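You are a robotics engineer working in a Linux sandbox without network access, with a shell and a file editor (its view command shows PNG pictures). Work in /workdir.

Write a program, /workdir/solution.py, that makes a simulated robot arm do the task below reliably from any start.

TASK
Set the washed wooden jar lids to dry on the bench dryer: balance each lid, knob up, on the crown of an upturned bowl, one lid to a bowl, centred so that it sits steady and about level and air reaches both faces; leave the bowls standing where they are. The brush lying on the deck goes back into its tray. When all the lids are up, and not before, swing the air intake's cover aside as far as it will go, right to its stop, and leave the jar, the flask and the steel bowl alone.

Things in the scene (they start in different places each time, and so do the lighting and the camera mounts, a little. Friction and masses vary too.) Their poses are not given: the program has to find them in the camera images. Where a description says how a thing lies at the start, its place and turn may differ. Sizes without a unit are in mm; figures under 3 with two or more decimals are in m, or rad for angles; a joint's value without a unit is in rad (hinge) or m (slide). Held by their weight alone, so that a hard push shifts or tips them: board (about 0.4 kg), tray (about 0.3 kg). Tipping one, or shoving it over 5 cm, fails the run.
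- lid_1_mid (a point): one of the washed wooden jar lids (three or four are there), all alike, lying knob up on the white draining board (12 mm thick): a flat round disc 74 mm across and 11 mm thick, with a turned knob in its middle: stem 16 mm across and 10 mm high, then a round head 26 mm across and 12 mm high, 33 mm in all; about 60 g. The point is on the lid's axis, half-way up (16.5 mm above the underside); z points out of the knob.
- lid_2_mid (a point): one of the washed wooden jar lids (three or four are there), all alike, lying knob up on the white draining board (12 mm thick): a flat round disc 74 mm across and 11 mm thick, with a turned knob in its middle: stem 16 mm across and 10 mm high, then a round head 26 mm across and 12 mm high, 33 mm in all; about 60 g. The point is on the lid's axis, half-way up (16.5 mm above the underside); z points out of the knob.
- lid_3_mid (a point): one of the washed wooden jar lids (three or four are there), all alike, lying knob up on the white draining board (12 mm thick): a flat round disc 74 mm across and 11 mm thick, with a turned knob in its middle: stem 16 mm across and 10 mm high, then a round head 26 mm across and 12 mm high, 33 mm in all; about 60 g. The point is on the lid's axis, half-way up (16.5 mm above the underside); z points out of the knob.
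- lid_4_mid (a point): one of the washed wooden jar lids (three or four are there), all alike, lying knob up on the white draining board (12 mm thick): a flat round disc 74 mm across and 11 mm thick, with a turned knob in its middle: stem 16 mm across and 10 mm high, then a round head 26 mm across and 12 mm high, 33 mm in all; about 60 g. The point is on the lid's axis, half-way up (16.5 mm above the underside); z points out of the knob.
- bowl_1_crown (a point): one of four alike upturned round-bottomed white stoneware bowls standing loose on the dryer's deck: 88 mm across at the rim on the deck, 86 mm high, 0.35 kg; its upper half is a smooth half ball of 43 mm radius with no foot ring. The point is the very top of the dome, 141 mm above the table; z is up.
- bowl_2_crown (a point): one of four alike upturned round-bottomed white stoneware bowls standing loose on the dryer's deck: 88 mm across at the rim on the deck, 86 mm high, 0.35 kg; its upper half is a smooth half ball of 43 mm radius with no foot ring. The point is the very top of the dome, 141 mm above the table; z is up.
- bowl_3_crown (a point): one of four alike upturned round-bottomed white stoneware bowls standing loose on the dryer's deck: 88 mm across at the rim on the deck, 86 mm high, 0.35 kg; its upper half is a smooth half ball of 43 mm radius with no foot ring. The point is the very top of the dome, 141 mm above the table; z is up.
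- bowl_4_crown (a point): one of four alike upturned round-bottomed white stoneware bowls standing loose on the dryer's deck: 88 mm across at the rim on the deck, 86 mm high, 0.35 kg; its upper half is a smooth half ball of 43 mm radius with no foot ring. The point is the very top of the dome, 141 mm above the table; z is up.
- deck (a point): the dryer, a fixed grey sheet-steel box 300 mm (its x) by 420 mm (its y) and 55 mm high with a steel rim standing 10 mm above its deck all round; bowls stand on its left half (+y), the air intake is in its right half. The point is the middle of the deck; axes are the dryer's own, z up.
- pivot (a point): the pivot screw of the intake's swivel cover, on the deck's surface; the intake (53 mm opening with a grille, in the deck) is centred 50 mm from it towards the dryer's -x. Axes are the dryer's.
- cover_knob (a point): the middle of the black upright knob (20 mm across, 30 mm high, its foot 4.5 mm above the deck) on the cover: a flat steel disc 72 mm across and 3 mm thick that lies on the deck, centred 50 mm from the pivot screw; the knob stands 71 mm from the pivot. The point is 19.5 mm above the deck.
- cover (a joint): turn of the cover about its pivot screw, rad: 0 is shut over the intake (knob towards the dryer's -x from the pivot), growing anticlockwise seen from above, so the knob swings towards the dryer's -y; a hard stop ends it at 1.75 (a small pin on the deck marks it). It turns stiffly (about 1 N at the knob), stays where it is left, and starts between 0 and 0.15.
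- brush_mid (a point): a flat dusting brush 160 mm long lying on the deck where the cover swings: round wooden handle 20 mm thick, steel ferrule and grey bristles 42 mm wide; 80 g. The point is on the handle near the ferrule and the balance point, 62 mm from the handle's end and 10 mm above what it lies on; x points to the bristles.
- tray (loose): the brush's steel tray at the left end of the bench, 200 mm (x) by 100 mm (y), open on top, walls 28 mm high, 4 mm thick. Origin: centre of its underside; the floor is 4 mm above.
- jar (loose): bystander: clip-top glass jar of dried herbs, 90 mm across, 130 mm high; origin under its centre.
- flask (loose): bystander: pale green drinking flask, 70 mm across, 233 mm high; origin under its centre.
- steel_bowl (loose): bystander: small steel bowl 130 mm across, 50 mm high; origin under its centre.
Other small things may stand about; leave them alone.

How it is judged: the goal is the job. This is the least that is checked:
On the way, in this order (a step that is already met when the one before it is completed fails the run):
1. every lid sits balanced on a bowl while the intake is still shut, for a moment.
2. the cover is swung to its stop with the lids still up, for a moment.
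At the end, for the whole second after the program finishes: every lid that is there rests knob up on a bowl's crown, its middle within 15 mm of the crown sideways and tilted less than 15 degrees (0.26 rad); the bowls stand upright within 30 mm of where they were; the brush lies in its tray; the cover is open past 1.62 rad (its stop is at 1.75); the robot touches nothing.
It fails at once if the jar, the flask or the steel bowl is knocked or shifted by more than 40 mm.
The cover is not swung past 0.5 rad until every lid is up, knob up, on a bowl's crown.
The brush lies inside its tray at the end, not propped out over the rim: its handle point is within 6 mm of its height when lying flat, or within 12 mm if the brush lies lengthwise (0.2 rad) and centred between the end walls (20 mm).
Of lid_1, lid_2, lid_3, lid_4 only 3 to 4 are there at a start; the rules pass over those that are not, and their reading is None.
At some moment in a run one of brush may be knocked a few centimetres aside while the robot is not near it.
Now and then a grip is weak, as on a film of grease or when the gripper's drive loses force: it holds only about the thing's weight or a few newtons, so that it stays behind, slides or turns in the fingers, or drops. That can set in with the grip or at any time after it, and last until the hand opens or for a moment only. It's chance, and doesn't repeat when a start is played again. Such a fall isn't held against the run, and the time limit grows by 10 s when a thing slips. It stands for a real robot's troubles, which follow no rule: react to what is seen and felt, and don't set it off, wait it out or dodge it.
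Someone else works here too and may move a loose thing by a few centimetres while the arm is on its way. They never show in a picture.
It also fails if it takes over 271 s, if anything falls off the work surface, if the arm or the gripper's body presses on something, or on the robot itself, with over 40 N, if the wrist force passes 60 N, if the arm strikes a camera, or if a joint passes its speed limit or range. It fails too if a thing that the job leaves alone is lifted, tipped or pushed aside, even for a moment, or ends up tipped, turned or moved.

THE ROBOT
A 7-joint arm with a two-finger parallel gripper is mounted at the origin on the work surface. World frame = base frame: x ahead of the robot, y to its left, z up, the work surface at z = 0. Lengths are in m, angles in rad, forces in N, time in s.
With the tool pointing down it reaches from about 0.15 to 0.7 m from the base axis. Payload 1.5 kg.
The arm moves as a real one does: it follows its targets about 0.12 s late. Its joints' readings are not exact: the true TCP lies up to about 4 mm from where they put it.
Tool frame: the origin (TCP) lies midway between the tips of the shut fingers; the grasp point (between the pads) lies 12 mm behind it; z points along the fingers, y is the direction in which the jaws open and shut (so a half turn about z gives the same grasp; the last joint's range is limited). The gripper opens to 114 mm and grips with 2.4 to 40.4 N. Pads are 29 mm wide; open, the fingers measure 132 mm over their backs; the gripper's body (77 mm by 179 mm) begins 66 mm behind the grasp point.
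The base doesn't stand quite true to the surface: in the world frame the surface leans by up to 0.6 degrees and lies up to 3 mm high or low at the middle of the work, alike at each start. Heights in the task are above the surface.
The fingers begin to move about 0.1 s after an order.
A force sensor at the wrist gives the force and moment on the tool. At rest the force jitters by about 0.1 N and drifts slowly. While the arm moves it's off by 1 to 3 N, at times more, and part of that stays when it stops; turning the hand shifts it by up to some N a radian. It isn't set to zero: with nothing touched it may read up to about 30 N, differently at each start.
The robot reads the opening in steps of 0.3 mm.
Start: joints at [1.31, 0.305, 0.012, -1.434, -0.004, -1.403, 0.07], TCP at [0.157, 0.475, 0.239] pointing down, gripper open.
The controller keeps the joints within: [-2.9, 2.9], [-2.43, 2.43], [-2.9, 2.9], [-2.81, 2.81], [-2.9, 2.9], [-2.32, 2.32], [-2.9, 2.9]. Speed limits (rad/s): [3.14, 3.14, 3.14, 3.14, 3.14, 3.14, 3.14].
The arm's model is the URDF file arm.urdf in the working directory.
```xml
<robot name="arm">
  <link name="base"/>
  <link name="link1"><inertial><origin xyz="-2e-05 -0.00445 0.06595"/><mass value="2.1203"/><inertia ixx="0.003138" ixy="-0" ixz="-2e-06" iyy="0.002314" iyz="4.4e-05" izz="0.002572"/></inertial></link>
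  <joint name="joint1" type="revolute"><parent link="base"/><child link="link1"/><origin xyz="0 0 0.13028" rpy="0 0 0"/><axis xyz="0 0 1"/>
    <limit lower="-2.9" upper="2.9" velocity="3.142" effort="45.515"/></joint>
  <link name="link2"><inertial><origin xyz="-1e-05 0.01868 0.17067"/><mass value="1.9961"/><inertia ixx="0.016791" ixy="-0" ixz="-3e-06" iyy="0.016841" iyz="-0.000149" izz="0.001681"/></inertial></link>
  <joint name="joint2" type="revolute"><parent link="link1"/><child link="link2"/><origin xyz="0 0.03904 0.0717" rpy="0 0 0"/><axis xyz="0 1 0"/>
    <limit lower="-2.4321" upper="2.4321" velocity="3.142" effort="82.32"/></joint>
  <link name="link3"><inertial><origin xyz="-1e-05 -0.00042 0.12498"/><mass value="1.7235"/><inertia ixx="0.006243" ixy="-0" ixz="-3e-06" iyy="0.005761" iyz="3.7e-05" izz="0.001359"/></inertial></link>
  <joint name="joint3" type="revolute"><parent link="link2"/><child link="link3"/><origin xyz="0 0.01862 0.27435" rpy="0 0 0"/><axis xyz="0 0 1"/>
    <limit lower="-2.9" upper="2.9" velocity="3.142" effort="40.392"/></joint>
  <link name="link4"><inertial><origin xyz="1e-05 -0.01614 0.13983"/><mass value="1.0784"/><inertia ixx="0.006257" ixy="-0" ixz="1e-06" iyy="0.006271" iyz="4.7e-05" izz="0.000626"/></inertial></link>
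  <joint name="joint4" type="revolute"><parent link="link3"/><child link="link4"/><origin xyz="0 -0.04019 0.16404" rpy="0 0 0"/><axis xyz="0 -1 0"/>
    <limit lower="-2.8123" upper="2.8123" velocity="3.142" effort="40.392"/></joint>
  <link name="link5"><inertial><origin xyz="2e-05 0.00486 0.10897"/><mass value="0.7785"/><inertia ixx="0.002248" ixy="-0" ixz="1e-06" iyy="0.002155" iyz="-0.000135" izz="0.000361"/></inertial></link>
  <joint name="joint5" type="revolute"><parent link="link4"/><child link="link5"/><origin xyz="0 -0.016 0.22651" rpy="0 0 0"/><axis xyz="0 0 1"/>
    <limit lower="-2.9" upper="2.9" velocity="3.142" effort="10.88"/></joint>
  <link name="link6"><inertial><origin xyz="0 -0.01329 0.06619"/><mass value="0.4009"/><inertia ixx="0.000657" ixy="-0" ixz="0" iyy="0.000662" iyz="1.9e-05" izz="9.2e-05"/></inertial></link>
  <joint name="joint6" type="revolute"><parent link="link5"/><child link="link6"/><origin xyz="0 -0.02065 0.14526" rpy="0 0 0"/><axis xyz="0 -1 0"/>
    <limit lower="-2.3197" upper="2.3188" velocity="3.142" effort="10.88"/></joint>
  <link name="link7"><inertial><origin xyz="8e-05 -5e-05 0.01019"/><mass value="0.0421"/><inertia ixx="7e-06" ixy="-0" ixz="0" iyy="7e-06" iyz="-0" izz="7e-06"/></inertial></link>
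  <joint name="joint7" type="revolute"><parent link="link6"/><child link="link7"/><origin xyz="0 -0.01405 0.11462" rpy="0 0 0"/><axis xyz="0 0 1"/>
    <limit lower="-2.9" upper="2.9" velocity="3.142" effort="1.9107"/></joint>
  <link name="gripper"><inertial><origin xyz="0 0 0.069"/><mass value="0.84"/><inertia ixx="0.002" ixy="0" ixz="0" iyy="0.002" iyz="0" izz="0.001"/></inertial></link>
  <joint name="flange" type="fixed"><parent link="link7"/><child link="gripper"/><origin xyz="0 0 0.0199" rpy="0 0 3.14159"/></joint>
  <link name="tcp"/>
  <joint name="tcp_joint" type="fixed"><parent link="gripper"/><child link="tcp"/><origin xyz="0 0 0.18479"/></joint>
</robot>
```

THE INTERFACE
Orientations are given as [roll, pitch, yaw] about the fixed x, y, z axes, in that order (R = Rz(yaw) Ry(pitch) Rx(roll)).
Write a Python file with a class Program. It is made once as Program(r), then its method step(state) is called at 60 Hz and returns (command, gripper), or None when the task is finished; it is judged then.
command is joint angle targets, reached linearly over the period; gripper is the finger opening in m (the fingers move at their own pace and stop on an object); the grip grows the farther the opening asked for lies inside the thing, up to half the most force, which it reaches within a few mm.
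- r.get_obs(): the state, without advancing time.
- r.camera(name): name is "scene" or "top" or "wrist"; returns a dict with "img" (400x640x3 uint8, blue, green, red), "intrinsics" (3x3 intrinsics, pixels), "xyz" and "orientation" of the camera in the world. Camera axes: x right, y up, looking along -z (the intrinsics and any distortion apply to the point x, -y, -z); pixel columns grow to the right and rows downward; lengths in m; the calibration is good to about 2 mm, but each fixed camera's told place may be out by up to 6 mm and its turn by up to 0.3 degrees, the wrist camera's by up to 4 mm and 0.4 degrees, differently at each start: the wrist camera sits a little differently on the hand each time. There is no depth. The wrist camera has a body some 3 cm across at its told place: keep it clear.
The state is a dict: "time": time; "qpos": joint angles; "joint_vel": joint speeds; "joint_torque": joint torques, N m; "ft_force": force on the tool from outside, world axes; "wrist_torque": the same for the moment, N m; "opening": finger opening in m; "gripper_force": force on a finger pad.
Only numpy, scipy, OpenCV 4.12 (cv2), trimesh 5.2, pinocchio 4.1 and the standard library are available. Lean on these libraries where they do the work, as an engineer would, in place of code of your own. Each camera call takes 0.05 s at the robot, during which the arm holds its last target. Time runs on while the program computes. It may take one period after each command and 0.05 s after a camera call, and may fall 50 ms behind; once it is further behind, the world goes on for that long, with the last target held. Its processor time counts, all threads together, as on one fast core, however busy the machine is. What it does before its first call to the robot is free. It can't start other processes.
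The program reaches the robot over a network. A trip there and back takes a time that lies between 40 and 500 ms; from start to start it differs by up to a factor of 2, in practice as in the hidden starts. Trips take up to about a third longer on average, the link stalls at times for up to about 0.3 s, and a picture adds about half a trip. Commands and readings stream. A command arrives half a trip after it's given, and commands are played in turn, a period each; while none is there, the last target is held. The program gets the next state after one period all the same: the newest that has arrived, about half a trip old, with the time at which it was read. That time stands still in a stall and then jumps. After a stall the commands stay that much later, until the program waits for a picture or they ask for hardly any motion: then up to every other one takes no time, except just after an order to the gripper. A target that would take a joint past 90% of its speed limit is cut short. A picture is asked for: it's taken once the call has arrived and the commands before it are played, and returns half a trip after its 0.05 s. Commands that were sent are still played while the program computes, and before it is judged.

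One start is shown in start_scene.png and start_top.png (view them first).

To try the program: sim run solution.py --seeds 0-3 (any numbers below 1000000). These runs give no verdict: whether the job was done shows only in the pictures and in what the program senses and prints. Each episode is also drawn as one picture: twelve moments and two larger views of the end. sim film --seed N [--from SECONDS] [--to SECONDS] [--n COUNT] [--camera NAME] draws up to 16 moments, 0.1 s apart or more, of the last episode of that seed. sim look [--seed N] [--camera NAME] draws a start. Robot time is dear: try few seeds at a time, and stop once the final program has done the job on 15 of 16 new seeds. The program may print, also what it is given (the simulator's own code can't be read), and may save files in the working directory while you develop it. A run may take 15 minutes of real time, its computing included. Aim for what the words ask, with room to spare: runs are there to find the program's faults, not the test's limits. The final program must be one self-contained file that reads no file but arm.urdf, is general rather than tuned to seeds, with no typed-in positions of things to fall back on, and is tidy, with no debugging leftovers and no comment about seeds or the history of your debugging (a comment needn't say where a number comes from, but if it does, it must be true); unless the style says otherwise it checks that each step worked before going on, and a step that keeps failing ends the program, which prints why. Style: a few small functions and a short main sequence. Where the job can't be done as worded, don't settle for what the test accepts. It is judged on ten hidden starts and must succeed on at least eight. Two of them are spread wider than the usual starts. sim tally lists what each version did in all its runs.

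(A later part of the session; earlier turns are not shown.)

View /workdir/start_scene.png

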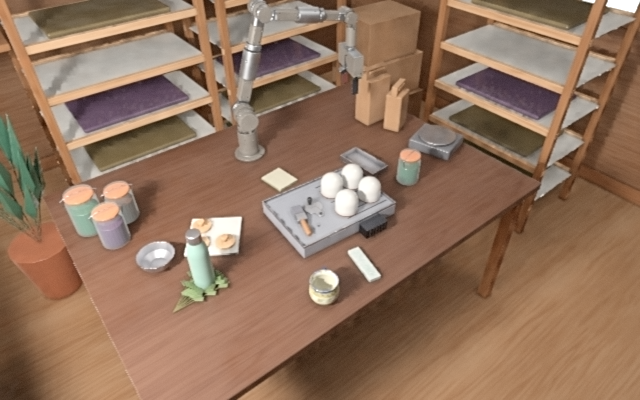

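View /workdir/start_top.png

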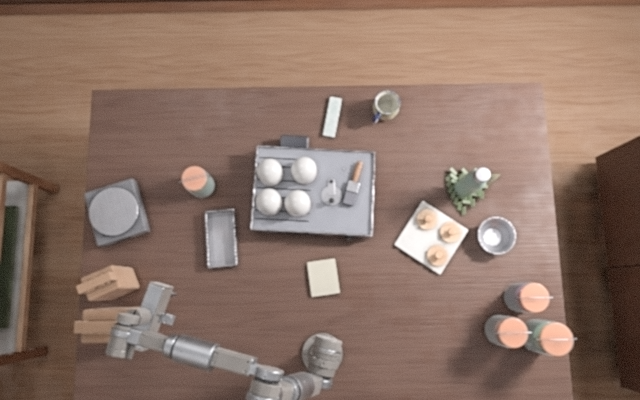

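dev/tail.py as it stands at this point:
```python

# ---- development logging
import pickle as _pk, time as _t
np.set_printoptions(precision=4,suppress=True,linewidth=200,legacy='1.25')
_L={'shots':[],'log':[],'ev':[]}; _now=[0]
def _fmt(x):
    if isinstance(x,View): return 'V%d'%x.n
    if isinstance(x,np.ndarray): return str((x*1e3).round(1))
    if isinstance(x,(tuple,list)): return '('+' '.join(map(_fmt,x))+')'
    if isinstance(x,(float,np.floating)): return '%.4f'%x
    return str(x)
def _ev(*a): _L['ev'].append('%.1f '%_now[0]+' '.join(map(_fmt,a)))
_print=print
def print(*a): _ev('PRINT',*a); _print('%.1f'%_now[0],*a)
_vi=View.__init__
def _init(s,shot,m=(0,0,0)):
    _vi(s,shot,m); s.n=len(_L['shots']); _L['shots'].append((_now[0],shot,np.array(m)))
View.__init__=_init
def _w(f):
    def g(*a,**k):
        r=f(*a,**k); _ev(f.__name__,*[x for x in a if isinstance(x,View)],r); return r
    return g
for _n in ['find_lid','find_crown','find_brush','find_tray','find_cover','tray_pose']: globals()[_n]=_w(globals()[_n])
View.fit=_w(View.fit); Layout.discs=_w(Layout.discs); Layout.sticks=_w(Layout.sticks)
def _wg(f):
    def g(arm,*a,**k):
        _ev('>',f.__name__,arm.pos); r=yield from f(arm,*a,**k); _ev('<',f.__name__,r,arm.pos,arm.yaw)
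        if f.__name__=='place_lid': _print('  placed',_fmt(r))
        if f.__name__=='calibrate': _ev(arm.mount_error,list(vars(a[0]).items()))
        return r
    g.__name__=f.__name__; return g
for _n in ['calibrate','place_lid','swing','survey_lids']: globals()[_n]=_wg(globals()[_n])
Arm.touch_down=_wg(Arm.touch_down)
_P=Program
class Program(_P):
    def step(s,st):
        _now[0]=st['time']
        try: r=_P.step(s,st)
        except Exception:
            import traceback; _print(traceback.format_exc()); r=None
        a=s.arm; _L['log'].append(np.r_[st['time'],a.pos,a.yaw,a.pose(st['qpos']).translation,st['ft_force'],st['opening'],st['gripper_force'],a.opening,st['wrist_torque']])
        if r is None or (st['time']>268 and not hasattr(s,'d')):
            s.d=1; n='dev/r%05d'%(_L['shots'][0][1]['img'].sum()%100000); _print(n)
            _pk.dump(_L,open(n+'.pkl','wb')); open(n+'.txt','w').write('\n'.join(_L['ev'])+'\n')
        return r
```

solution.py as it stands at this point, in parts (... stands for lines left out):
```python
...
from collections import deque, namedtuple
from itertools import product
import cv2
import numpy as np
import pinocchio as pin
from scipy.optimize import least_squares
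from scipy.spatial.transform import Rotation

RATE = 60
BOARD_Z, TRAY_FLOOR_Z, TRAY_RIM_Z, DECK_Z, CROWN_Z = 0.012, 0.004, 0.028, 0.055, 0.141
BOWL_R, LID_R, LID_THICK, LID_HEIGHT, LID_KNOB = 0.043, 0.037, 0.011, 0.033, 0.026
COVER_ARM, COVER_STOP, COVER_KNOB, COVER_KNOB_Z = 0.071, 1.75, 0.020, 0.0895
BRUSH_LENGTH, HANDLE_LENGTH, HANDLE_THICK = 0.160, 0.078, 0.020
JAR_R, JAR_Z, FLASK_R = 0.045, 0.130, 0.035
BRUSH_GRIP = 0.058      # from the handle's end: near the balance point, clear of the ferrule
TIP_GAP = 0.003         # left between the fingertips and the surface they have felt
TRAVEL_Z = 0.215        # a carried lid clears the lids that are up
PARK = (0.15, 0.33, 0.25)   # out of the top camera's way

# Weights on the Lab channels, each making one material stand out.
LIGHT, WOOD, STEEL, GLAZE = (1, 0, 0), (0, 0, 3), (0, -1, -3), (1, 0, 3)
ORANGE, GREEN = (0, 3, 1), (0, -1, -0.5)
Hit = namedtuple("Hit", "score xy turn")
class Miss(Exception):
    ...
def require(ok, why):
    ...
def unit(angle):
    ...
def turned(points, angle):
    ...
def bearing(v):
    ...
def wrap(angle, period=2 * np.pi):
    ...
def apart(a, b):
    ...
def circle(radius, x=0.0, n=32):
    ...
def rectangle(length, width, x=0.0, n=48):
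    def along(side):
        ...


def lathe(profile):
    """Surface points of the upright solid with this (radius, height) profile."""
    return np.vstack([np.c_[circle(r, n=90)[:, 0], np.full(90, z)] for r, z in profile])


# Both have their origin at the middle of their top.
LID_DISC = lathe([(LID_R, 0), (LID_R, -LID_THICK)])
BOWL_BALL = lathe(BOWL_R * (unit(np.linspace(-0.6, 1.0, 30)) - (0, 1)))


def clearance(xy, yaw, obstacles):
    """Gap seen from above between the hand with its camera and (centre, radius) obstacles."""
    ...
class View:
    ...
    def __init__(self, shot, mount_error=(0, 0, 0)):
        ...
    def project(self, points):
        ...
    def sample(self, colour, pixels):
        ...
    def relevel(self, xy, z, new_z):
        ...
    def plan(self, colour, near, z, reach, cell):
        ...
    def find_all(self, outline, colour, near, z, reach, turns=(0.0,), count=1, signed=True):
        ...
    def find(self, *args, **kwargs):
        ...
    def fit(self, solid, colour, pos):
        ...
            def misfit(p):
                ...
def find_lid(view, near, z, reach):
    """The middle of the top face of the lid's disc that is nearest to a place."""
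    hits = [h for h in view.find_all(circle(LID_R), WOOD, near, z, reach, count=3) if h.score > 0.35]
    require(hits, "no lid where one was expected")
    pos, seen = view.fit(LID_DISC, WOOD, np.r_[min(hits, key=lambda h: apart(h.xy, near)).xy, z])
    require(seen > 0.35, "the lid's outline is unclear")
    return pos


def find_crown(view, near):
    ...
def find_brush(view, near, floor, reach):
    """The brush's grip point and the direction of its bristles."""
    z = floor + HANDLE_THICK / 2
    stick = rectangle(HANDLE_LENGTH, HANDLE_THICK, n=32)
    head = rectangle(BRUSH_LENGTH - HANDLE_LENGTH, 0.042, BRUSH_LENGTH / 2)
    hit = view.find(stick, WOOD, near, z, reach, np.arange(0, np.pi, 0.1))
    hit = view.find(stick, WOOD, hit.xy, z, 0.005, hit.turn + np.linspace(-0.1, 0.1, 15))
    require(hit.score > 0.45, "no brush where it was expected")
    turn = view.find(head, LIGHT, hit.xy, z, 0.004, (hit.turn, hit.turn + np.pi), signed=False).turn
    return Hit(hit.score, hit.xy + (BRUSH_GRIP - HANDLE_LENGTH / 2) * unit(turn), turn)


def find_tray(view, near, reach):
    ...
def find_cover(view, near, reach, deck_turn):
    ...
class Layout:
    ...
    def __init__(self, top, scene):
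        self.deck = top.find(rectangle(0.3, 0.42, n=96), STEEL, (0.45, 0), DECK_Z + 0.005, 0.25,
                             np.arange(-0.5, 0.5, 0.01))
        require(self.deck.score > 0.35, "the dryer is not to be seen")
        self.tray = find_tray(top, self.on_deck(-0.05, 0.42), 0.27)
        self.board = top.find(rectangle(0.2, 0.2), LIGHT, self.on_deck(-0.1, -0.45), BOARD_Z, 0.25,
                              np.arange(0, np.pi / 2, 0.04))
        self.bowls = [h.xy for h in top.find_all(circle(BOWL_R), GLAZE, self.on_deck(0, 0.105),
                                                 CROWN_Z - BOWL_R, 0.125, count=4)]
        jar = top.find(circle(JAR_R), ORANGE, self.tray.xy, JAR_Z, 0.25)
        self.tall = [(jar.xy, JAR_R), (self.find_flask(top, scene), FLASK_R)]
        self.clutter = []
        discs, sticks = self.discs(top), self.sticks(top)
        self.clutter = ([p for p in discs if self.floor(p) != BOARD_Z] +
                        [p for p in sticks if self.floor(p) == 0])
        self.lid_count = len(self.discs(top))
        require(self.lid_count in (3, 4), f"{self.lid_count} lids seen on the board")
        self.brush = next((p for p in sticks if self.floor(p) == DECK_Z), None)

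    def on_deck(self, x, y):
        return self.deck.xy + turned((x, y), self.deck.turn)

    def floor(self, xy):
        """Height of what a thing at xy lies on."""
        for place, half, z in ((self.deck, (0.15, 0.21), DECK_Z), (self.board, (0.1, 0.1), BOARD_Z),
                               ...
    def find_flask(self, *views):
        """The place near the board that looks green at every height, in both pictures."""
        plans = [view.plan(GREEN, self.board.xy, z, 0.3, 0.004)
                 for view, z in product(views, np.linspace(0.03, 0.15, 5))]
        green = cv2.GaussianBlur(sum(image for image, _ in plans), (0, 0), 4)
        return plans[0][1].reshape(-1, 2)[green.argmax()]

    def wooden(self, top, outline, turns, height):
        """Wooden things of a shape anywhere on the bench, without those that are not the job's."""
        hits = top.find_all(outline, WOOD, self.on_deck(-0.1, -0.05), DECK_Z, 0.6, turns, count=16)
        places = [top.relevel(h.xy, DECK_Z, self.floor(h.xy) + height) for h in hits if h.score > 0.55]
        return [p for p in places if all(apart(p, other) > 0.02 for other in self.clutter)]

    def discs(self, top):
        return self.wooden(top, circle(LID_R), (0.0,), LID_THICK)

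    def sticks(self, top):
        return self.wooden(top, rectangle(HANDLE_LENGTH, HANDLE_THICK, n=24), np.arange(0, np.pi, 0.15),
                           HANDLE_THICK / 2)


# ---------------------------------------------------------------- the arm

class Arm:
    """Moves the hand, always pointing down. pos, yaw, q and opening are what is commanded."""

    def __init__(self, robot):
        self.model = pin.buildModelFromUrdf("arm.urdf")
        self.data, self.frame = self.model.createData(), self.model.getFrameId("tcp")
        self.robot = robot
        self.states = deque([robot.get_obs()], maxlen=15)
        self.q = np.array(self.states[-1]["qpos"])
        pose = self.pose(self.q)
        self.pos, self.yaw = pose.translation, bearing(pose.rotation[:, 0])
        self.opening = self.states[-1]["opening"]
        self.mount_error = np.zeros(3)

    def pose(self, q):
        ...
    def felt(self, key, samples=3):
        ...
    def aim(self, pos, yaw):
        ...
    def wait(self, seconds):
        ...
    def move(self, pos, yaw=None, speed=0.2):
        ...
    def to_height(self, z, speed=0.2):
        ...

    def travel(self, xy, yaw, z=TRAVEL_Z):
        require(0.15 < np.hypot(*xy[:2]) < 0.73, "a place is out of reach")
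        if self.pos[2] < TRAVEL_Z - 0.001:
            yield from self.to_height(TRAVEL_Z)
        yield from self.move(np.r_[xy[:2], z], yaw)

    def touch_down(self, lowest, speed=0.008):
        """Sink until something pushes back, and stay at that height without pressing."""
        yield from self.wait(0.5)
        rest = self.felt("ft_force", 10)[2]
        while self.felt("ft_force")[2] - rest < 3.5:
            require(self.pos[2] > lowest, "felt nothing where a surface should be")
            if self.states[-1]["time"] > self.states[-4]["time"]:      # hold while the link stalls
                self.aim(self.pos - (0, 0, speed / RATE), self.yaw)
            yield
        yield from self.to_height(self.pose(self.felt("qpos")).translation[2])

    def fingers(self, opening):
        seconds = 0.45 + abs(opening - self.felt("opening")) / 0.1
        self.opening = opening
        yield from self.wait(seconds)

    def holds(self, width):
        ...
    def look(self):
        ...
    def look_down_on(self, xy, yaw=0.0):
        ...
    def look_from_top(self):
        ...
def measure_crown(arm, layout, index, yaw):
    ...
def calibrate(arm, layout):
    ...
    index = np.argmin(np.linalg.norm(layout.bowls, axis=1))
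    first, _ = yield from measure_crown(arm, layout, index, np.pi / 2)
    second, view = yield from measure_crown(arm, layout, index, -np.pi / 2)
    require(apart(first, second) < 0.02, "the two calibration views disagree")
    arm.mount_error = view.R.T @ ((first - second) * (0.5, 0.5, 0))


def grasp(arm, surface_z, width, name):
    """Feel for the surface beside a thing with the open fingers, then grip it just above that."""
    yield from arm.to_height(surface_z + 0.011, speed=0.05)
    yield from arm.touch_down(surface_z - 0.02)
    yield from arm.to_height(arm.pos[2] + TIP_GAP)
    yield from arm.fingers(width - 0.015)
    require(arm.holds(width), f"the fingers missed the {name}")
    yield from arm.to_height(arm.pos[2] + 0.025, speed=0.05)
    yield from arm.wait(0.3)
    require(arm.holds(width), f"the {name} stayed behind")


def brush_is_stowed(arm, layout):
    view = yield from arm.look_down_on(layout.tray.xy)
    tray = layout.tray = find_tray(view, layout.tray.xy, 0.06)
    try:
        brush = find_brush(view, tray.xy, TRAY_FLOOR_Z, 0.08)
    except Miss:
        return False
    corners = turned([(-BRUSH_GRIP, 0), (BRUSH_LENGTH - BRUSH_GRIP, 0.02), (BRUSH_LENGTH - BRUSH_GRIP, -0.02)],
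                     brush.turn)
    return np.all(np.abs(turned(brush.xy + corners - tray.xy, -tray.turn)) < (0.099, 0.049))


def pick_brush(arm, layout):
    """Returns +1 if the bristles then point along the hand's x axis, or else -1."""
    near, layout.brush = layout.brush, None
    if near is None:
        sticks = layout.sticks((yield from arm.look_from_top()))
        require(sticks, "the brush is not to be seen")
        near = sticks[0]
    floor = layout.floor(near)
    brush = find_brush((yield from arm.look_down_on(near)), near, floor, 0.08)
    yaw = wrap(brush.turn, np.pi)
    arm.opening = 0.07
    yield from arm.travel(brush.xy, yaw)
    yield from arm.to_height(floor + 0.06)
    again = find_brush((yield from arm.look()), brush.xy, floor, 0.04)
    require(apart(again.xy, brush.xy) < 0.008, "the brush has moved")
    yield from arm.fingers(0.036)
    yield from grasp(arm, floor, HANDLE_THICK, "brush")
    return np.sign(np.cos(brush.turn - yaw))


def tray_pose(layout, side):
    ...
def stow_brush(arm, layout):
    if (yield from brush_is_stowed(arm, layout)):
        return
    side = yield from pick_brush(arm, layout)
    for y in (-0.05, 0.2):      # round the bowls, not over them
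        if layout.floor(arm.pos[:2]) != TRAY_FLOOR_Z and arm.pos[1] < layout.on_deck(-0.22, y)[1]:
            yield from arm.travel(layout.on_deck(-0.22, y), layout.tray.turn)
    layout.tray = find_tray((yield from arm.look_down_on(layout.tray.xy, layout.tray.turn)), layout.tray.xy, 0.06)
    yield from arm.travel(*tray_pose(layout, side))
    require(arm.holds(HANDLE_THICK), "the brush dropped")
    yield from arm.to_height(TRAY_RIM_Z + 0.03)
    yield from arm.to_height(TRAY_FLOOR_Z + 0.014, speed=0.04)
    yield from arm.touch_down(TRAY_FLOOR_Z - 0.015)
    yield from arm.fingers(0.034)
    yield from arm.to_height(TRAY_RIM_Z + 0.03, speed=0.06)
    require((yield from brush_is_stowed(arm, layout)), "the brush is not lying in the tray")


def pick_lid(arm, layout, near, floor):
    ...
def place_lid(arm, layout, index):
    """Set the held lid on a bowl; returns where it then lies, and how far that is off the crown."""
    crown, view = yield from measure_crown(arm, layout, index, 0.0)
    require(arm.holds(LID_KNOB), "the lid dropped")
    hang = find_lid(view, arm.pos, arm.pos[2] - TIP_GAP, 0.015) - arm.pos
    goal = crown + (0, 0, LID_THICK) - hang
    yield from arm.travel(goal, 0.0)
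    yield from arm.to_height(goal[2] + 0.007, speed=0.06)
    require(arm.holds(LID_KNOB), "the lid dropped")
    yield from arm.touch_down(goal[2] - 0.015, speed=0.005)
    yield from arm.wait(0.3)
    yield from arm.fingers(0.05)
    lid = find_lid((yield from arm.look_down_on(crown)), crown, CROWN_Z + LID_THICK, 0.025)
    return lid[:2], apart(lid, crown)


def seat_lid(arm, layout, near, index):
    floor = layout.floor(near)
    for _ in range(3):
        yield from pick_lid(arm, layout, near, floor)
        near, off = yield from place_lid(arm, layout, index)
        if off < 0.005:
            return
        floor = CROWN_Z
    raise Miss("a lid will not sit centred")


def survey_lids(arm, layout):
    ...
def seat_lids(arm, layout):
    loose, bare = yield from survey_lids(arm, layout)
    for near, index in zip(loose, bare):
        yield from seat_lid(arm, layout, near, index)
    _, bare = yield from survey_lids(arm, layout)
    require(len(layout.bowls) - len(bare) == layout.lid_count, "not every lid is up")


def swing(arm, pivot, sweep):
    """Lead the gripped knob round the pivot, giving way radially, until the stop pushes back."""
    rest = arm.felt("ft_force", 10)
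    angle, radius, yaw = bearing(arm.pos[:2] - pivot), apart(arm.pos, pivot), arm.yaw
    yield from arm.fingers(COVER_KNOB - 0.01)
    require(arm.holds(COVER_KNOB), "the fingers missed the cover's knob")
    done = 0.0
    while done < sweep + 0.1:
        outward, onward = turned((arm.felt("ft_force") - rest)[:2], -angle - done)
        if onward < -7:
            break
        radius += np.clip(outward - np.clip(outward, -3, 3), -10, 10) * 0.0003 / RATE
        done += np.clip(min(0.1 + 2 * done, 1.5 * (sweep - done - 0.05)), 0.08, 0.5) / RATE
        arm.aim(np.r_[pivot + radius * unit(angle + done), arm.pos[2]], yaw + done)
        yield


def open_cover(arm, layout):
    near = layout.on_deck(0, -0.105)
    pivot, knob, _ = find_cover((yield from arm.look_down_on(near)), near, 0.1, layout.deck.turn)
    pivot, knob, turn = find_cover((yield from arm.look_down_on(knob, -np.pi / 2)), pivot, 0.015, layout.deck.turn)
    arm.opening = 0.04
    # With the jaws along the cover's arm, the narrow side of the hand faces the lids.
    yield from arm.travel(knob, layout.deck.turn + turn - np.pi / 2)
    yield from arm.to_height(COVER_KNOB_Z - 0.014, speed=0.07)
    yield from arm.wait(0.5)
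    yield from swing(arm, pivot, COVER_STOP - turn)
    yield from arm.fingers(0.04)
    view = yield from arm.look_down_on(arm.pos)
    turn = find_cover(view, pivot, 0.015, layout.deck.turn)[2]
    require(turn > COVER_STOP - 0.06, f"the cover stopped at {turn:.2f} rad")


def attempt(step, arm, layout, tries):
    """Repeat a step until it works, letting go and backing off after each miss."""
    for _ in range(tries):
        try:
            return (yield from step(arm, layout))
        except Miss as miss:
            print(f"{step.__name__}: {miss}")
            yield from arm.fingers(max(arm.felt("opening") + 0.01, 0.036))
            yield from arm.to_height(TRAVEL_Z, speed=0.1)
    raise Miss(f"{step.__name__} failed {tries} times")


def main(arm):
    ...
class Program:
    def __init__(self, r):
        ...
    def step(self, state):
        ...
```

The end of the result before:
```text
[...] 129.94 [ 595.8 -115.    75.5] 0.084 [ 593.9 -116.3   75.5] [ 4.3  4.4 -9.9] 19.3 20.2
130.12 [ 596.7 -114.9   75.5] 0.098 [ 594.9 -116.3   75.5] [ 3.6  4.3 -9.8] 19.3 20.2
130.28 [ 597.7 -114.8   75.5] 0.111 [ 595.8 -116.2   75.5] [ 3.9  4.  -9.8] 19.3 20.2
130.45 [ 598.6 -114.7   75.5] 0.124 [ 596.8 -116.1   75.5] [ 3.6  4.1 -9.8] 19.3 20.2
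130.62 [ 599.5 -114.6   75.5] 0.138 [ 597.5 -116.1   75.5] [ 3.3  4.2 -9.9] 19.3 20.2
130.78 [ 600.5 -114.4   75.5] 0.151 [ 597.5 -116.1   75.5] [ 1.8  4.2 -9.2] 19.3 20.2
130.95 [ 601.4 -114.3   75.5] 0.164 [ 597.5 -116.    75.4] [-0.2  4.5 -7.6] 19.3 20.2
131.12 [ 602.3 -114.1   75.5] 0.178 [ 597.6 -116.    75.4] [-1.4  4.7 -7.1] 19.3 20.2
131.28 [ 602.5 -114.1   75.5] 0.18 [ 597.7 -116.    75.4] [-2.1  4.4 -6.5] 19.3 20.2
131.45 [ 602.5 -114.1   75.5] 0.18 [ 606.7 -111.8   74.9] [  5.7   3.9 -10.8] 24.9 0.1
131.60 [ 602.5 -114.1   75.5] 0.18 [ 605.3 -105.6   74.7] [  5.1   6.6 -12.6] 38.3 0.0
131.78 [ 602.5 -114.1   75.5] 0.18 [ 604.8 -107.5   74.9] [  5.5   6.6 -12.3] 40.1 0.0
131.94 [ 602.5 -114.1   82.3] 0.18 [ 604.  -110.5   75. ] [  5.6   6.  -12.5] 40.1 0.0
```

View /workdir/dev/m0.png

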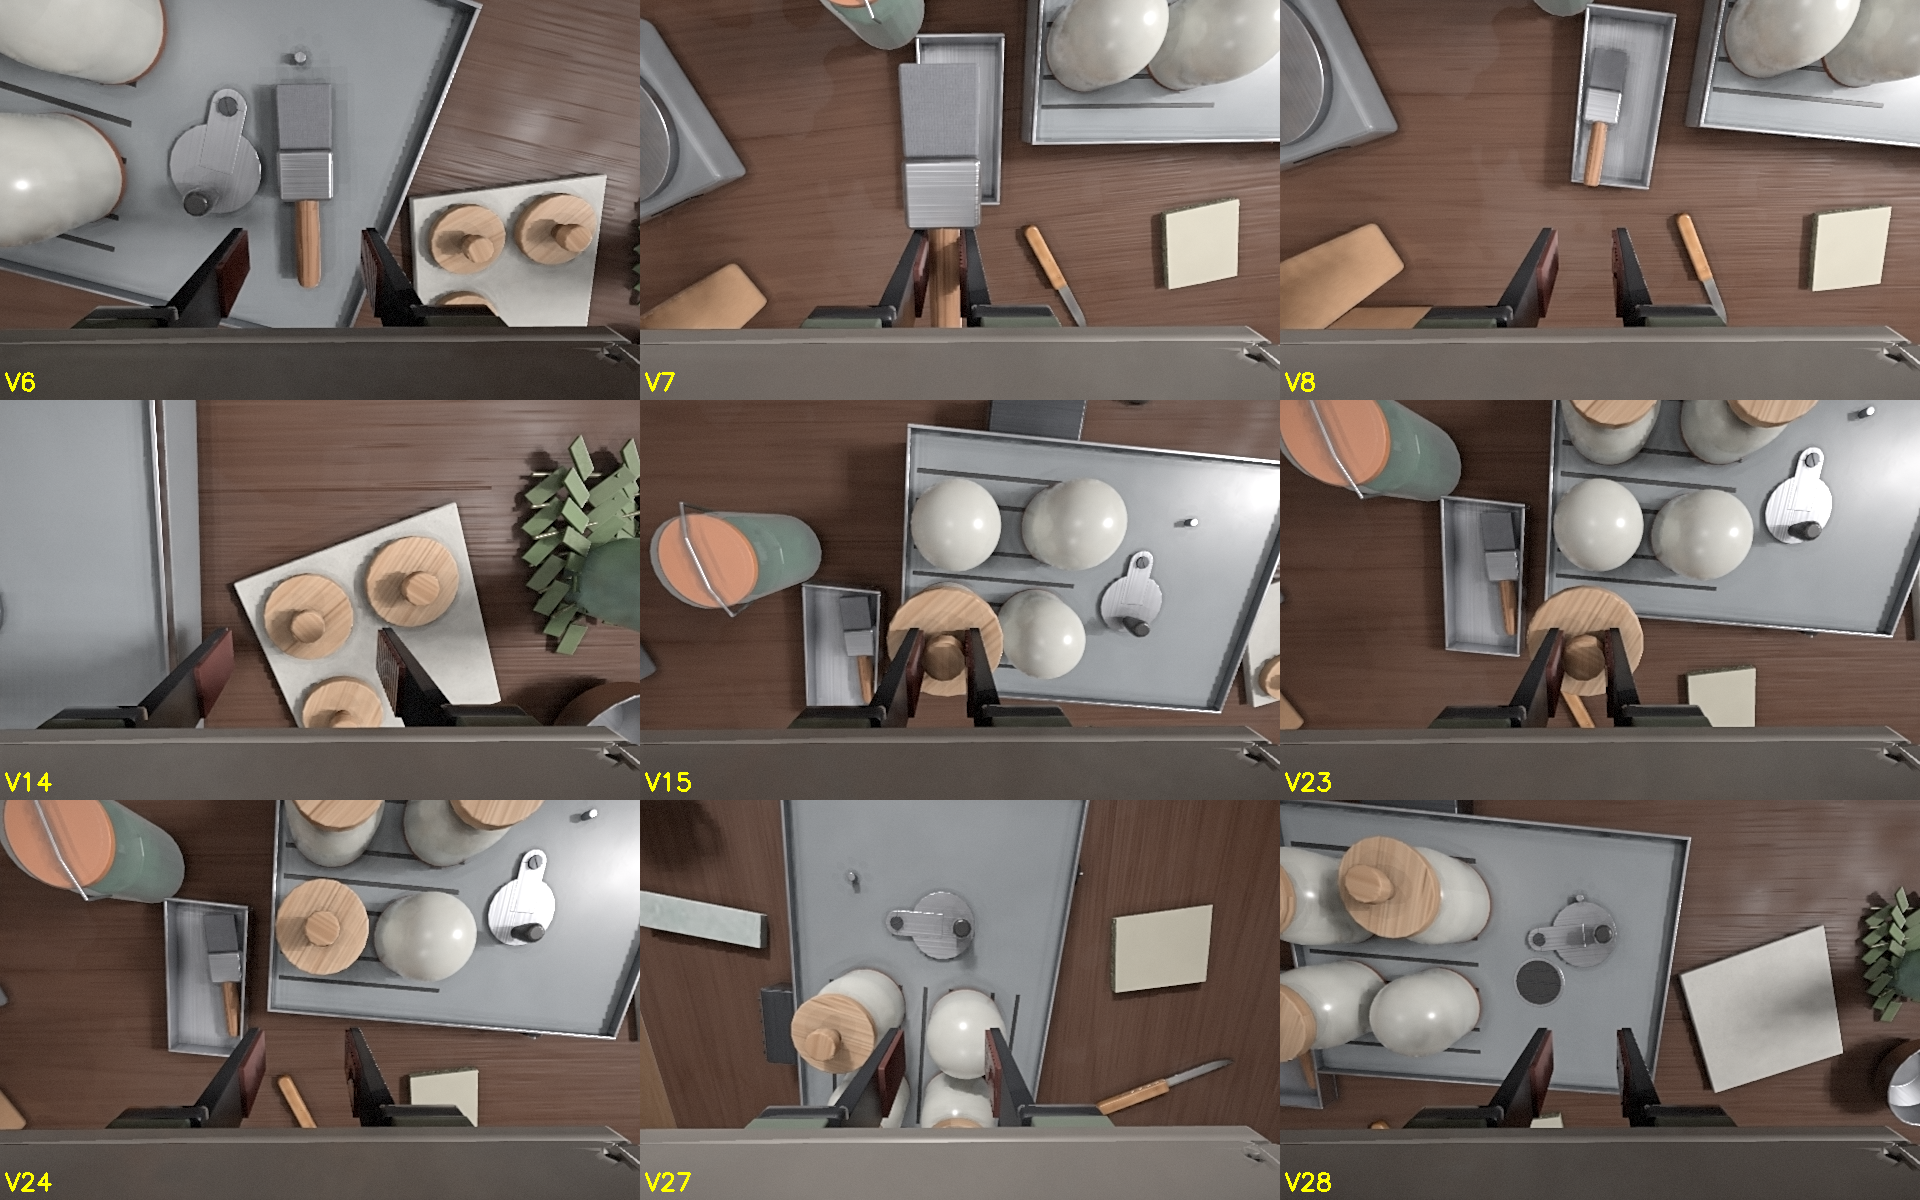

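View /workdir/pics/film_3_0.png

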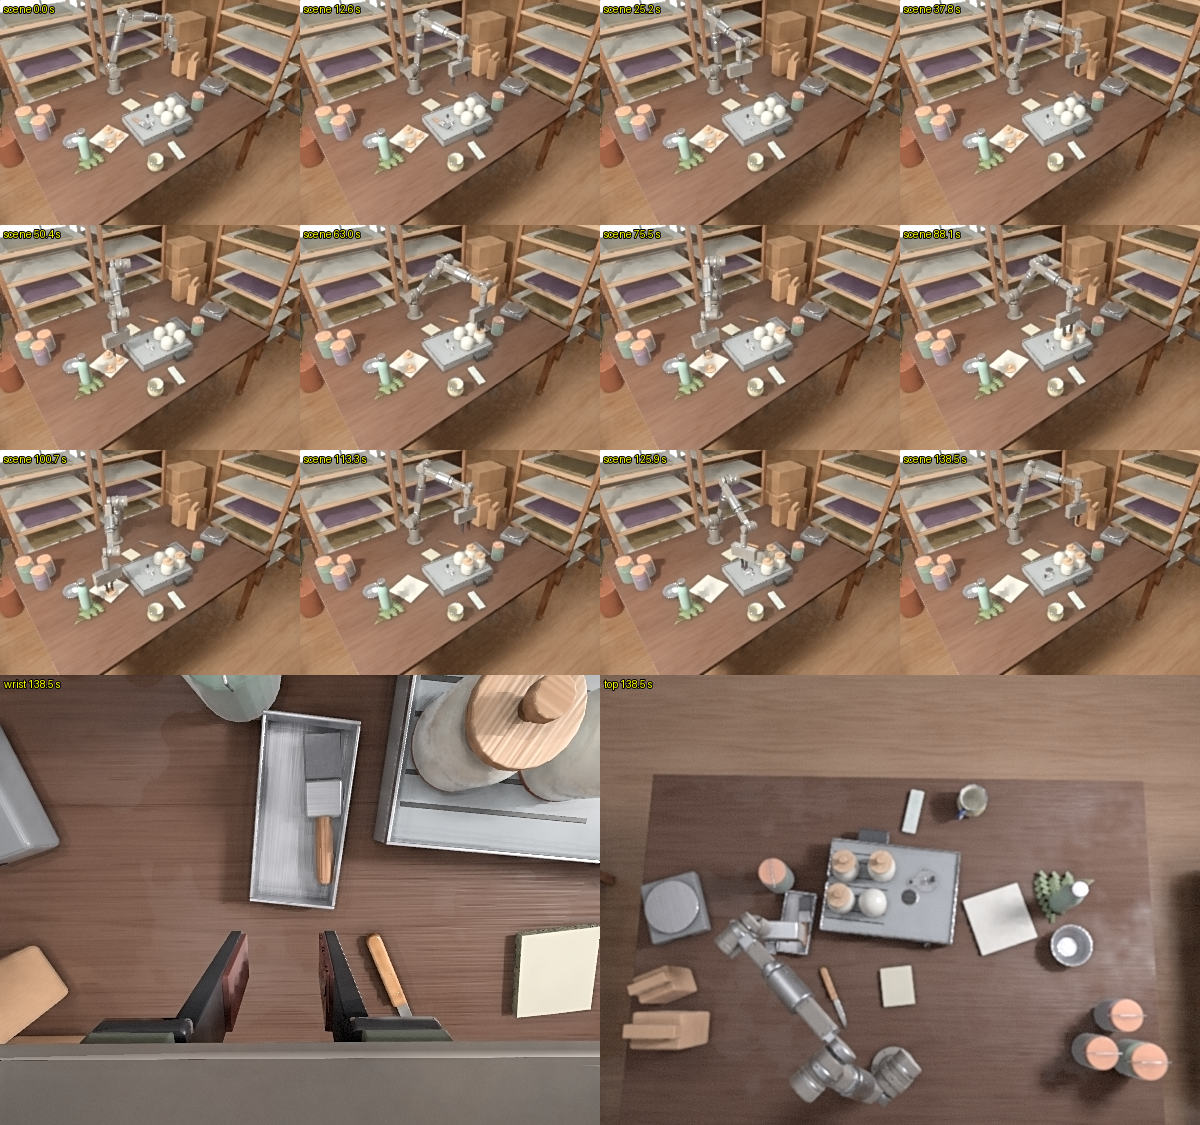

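```bash
cd /workdir; python3 - <<'E'
s=open('solution.py').read()
def rep(a,b):
    global s
    assert s.count(a)==1,a
    s=s.replace(a,b)
def between(a,b,new):
    global s
    i=s.index(a); s=s[:i]+new+s[s.index(b,i):]
rep("BRUSH_GRIP = 0.058","BRUSH_GRIP = 0.060")
rep("TIP_GAP = 0.003 ","TIP_GAP = 0.003 ")
between("    def touch_down(","    def fingers(",'''    def touch_down(self, expected_z, gap):
        """Feel for contact near a height, then stop a gap above where it was felt."""
        yield from self.to_height(expected_z + 0.008, speed=0.05)
        yield from self.wait(0.5)
        rest = self.felt("ft_force", 10)[2]
        while self.felt("ft_force")[2] - rest < 3:
            require(self.pos[2] > expected_z - 0.025, "felt nothing where a surface should be")
            if self.states[-1]["time"] > self.states[-4]["time"]:      # hold while the link stalls
                self.aim(self.pos - (0, 0, 0.008 / RATE), self.yaw)
            yield
        contact = self.pose(self.felt("qpos")).translation[2]
        # Joint friction keeps the hand pressing until it has been lifted clear.
        yield from self.to_height(contact + 0.010)
        yield from self.wait(0.3)
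        yield from self.to_height(contact + gap, speed=0.015)
        yield from self.wait(0.3)

''')
rep('''        self.mount_error = np.zeros(3)
''','''        self.mount_error = np.zeros(3)
        self.picked_at = None       # place and yaw of the hand when it gripped what it carries
''')
between("def grasp(","def brush_is_stowed",'''def grasp(arm, surface_z, width, name):
    """Feel for the surface beside a thing with the open fingers, then grip it just above that."""
    yield from arm.touch_down(surface_z, TIP_GAP)
    yield from arm.fingers(width - 0.015)
    require(arm.holds(width), f"the fingers missed the {name}")
    arm.picked_at = arm.pos, arm.yaw
    yield from arm.to_height(arm.pos[2] + 0.025, speed=0.05)
    yield from arm.wait(0.3)
    require(arm.holds(width), f"the {name} stayed behind")


def set_down(arm, expected_z):
    """Lower the carried thing until it just rests, let go and rise clear of it."""
    yield from arm.touch_down(expected_z, 0.0003)
    arm.picked_at = None
    yield from arm.fingers(arm.felt("opening") + 0.018)
    yield from arm.to_height(arm.pos[2] + 0.03, speed=0.05)


''')
between("    for y in (-0.05, 0.2):","    require((yield from brush_is_stowed(arm, layout)), ",'''    if apart(arm.pos, layout.tray.xy) > 0.2:
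        yield from arm.travel(layout.on_deck(-0.19, -0.08), np.pi / 2)      # round the bowls
    view = yield from arm.look_down_on(layout.tray.xy - (0.19, 0), np.pi / 2)   # past the brush
    layout.tray = find_tray(view, layout.tray.xy, 0.06)
    yield from arm.travel(*tray_pose(layout, side))
    require(arm.holds(HANDLE_THICK), "the brush dropped")
    yield from arm.to_height(TRAY_RIM_Z + 0.03, speed=0.1)
    yield from set_down(arm, TRAY_FLOOR_Z + TIP_GAP)
''')
rep('''    corners = turned([(-BRUSH''','''    layout.brush = brush.xy
    corners = turned([(-BRUSH''')
between("    yield from arm.to_height(goal[2] + 0.007","    lid = find_lid((yield from arm.look_down_on(crown))",'''    require(arm.holds(LID_KNOB), "the lid dropped")
    yield from set_down(arm, goal[2])
''')
between("        self.clutter = []\n","    def on_deck",'''        self.clutter = []
        wooden = self.wooden(top, DISC, LID_THICK, 0.35) + self.wooden(top, STICK, HANDLE_THICK, 0.35, HALF_TURN)
        self.clutter = [p for p in wooden if self.floor(p) < BOARD_Z]
        self.lid_count = sum(self.floor(p) == BOARD_Z for p in self.lids(top))
        require(self.lid_count in (3, 4), f"{self.lid_count} lids seen on the board")
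        self.brush = self.handle(top)

''')
between("    def wooden(","# ---------------------------------------------------------------- the arm",'''    def wooden(self, top, outline, height, least_score, turns=(0.0,)):
        """Wooden things of a shape anywhere on the bench, without those that are not the job's."""
        hits = top.find_all(outline, WOOD, self.on_deck(-0.1, -0.05), DECK_Z, 0.6, turns, count=16)
        places = [top.relevel(h.xy, DECK_Z, self.floor(h.xy) + height) for h in hits if h.score > least_score]
        return [p for p in places if all(apart(p, other) > 0.015 for other in self.clutter)]

    def lids(self, top):
        return self.wooden(top, DISC, LID_THICK, 0.55)

    def handle(self, top):
        lids = self.lids(top)
        for place in self.wooden(top, STICK, HANDLE_THICK, 0.42, HALF_TURN):
            if all(apart(place, lid) > LID_R for lid in lids):
                return place
        raise Miss("the brush is not to be seen")


''')
between("        sticks = layout.sticks(","    floor = layout.floor(near)\n    brush","        near = layout.handle((yield from arm.look_from_top()))\n")
rep("# Both have their origin at the middle of their top.","""DISC, STICK = circle(LID_R), rectangle(HANDLE_LENGTH, HANDLE_THICK, n=32)
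HALF_TURN = np.arange(0, np.pi, 0.12)
# These two solids have their origin at the middle of their top.""")
rep("view.find_all(circle(LID_R), WOOD","view.find_all(DISC, WOOD")
rep("    stick = rectangle(HANDLE_LENGTH, HANDLE_THICK, n=32)\n","")
rep("view.find(stick, WOOD, near, z, reach, np.arange(0, np.pi, 0.1))","view.find(STICK, WOOD, near, z, reach, HALF_TURN)")
rep("view.find(stick, WOOD, hit.xy","view.find(STICK, WOOD, hit.xy")
between("def swing(","def open_cover",'''def swing(arm, pivot, sweep):
    """Lead the gripped knob round the pivot, creeping at the end until the stop pushes back."""
    angle, radius, yaw = bearing(arm.pos[:2] - pivot), apart(arm.pos, pivot), arm.yaw
    rest, done = arm.felt("ft_force", 10), 0.0
    while done < sweep + 0.2:
        push_back = np.linalg.norm((arm.felt("ft_force") - rest)[:2])
        if push_back > (3.5 if done > sweep - 0.04 else 12):
            break
        if sweep - 0.12 < done < sweep - 0.06:      # turning the hand has shifted the sensor's zero
            rest = arm.felt("ft_force", 15)
        done += np.clip(min(0.1 + 2 * done, 1.5 * (sweep - done - 0.05)), 0.08, 0.5) / RATE
        arm.aim(np.r_[pivot + radius * unit(angle + done), arm.pos[2]], yaw + done)
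        yield
    yield from arm.move(arm.pose(arm.felt("qpos")).translation)     # stop pushing
    yield from arm.wait(0.3)


''')
rep('''    yield from arm.wait(0.5)
    yield from swing(''','''    yield from arm.fingers(COVER_KNOB - 0.01)
    require(arm.holds(COVER_KNOB), "the fingers missed the cover's knob")
    yield from swing(''')
between("def attempt(","def main(",'''def back_off(arm):
    """Return whatever is still carried to where it came from, and rise with an open hand."""
    if arm.picked_at and arm.felt("opening") > arm.opening + 0.005:
        pos, yaw = arm.picked_at
        yield from arm.travel(pos, yaw)
        yield from arm.to_height(pos[2] + 0.04, speed=0.1)
        yield from set_down(arm, pos[2])
    arm.picked_at = None
    yield from arm.fingers(max(arm.felt("opening") + 0.005, 0.036))
    yield from arm.to_height(TRAVEL_Z, speed=0.1)


def attempt(step, arm, layout, tries):
    """Repeat a step until it works."""
    for _ in range(tries):
        try:
            return (yield from step(arm, layout))
        except Miss as miss:
            print(f"{step.__name__}: {miss}")
            yield from back_off(arm)
    raise Miss(f"{step.__name__} failed {tries} times")


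''')
open('solution.py','w').write(s)
E
sed -i 's/Layout.discs=_w(Layout.discs); Layout.sticks=_w(Layout.sticks)/Layout.lids=_w(Layout.lids); Layout.handle=_w(Layout.handle)/' dev/tail.py
cat solution.py dev/tail.py > dev/d.py; sim run dev/d.py --seeds 1-4
```

```text
seed 1: ran (42.63 s, 0.71 s of it while the program computed)
  peaks (forces smoothed over 0.04 s; joint_speed as a share of its limit): {'wrist_N': 5.92, 'joint_speed': 0.59}; upsets: ['brush knocked at 38.4 s']
  printed:
    Traceback (most recent call last):
      File "/workdir/dev/d.py", line 664, in step
        try: r=_P.step(s,st)
               ~~~~~~~^^^^^^
      File "/workdir/dev/d.py", line 623, in step
        next(self.job)
        ~~~~^^^^^^^^^^
      File "/workdir/dev/d.py", line 606, in main
        yield from attempt(seat_lids, arm, layout, 7)
      File "/workdir/dev/d.py", line 594, in attempt
        return (yield from step(arm, layout))
                ^^^^^^^^^^^^^^^^^^^^^^^^^^^^
      File "/workdir/dev/d.py", line 537, in seat_lids
        loose, bare = yield from survey_lids(arm, layout)
                      ^^^^^^^^^^^^^^^^^^^^^^^^^^^^^^^^^^^
      File "/workdir/dev/d.py", line 653, in g
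        _ev('>',f.__name__,arm.pos); r=yield from f(arm,*a,**k); _ev('<',f.__name__,r,arm.pos,arm.yaw)
                                       ^^^^^^^^^^^^^^^^^^^^^^^^
      File "/workdir/dev/d.py", line 526, in survey_lids
        for xy in layout.discs(top):
                  ^^^^^^^^^^^^
    AttributeError: 'Layout' object has no attribute 'discs'
    
    dev/r36244
seed 2: ran (42.86 s, 0.71 s of it while the program computed)
  peaks (forces smoothed over 0.04 s; joint_speed as a share of its limit): {'wrist_N': 9.15, 'joint_speed': 0.59}; upsets: ['tray was moved 19 mm at 31.3 s', 'brush knocked at 39.6 s']
  printed:
    Traceback (most recent call last):
      File "/workdir/dev/d.py", line 664, in step
        try: r=_P.step(s,st)
               ~~~~~~~^^^^^^
      File "/workdir/dev/d.py", line 623, in step
        next(self.job)
        ~~~~^^^^^^^^^^
      File "/workdir/dev/d.py", line 606, in main
        yield from attempt(seat_lids, arm, layout, 7)
      File "/workdir/dev/d.py", line 594, in attempt
        return (yield from step(arm, layout))
                ^^^^^^^^^^^^^^^^^^^^^^^^^^^^
      File "/workdir/dev/d.py", line 537, in seat_lids
        loose, bare = yield from survey_lids(arm, layout)
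                      ^^^^^^^^^^^^^^^^^^^^^^^^^^^^^^^^^^^
      File "/workdir/dev/d.py", line 653, in g
        _ev('>',f.__name__,arm.pos); r=yield from f(arm,*a,**k); _ev('<',f.__name__,r,arm.pos,arm.yaw)
                                       ^^^^^^^^^^^^^^^^^^^^^^^^
      File "/workdir/dev/d.py", line 526, in survey_lids
        for xy in layout.discs(top):
                  ^^^^^^^^^^^^
    AttributeError: 'Layout' object has no attribute 'discs'
    
    dev/r70796
seed 3: ran (42.39 s, 0.71 s of it while the program computed)
  peaks (forces smoothed over 0.04 s; joint_speed as a share of its limit): {'wrist_N': 7.94, 'joint_speed': 0.6}; upsets: ['tray was moved 25 mm at 7.8 s', 'brush knocked at 38.1 s']
  printed:
    Traceback (most recent call last):
      File "/workdir/dev/d.py", line 664, in step
        try: r=_P.step(s,st)
               ~~~~~~~^^^^^^
      File "/workdir/dev/d.py", line 623, in step
        next(self.job)
        ~~~~^^^^^^^^^^
      File "/workdir/dev/d.py", line 606, in main
        yield from attempt(seat_lids, arm, layout, 7)
      File "/workdir/dev/d.py", line 594, in attempt
        return (yield from step(arm, layout))
                ^^^^^^^^^^^^^^^^^^^^^^^^^^^^
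      File "/workdir/dev/d.py", line 537, in seat_lids
        loose, bare = yield from survey_lids(arm, layout)
                      ^^^^^^^^^^^^^^^^^^^^^^^^^^^^^^^^^^^
      File "/workdir/dev/d.py", line 653, in g
        _ev('>',f.__name__,arm.pos); r=yield from f(arm,*a,**k); _ev('<',f.__name__,r,arm.pos,arm.yaw)
                                       ^^^^^^^^^^^^^^^^^^^^^^^^
      File "/workdir/dev/d.py", line 526, in survey_lids
        for xy in layout.discs(top):
                  ^^^^^^^^^^^^
    AttributeError: 'Layout' object has no attribute 'discs'
    
    dev/r64732
seed 4: ran (43.02 s, 0.68 s of it while the program computed)
  peaks (forces smoothed over 0.04 s; joint_speed as a share of its limit): {'wrist_N': 8.05, 'joint_speed': 0.59}
  printed:
    Traceback (most recent call last):
      File "/workdir/dev/d.py", line 664, in step
        try: r=_P.step(s,st)
               ~~~~~~~^^^^^^
      File "/workdir/dev/d.py", line 623, in step
        next(self.job)
        ~~~~^^^^^^^^^^
      File "/workdir/dev/d.py", line 606, in main
        yield from attempt(seat_lids, arm, layout, 7)
      File "/workdir/dev/d.py", line 594, in attempt
        return (yield from step(arm, layout))
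                ^^^^^^^^^^^^^^^^^^^^^^^^^^^^
      File "/workdir/dev/d.py", line 537, in seat_lids
        loose, bare = yield from survey_lids(arm, layout)
                      ^^^^^^^^^^^^^^^^^^^^^^^^^^^^^^^^^^^
      File "/workdir/dev/d.py", line 653, in g
        _ev('>',f.__name__,arm.pos); r=yield from f(arm,*a,**k); _ev('<',f.__name__,r,arm.pos,arm.yaw)
                                       ^^^^^^^^^^^^^^^^^^^^^^^^
      File "/workdir/dev/d.py", line 526, in survey_lids
        for xy in layout.discs(top):
                  ^^^^^^^^^^^^
    AttributeError: 'Layout' object has no attribute 'discs'
    
    dev/r29769
seed 1 drawn, picture: /workdir/pics/film_7_1.png
seed 2 drawn, picture: /workdir/pics/film_7_2.png
seed 3 drawn, picture: /workdir/pics/film_7_3.png
seed 4 drawn, picture: /workdir/pics/film_7_4.png
4 run
```

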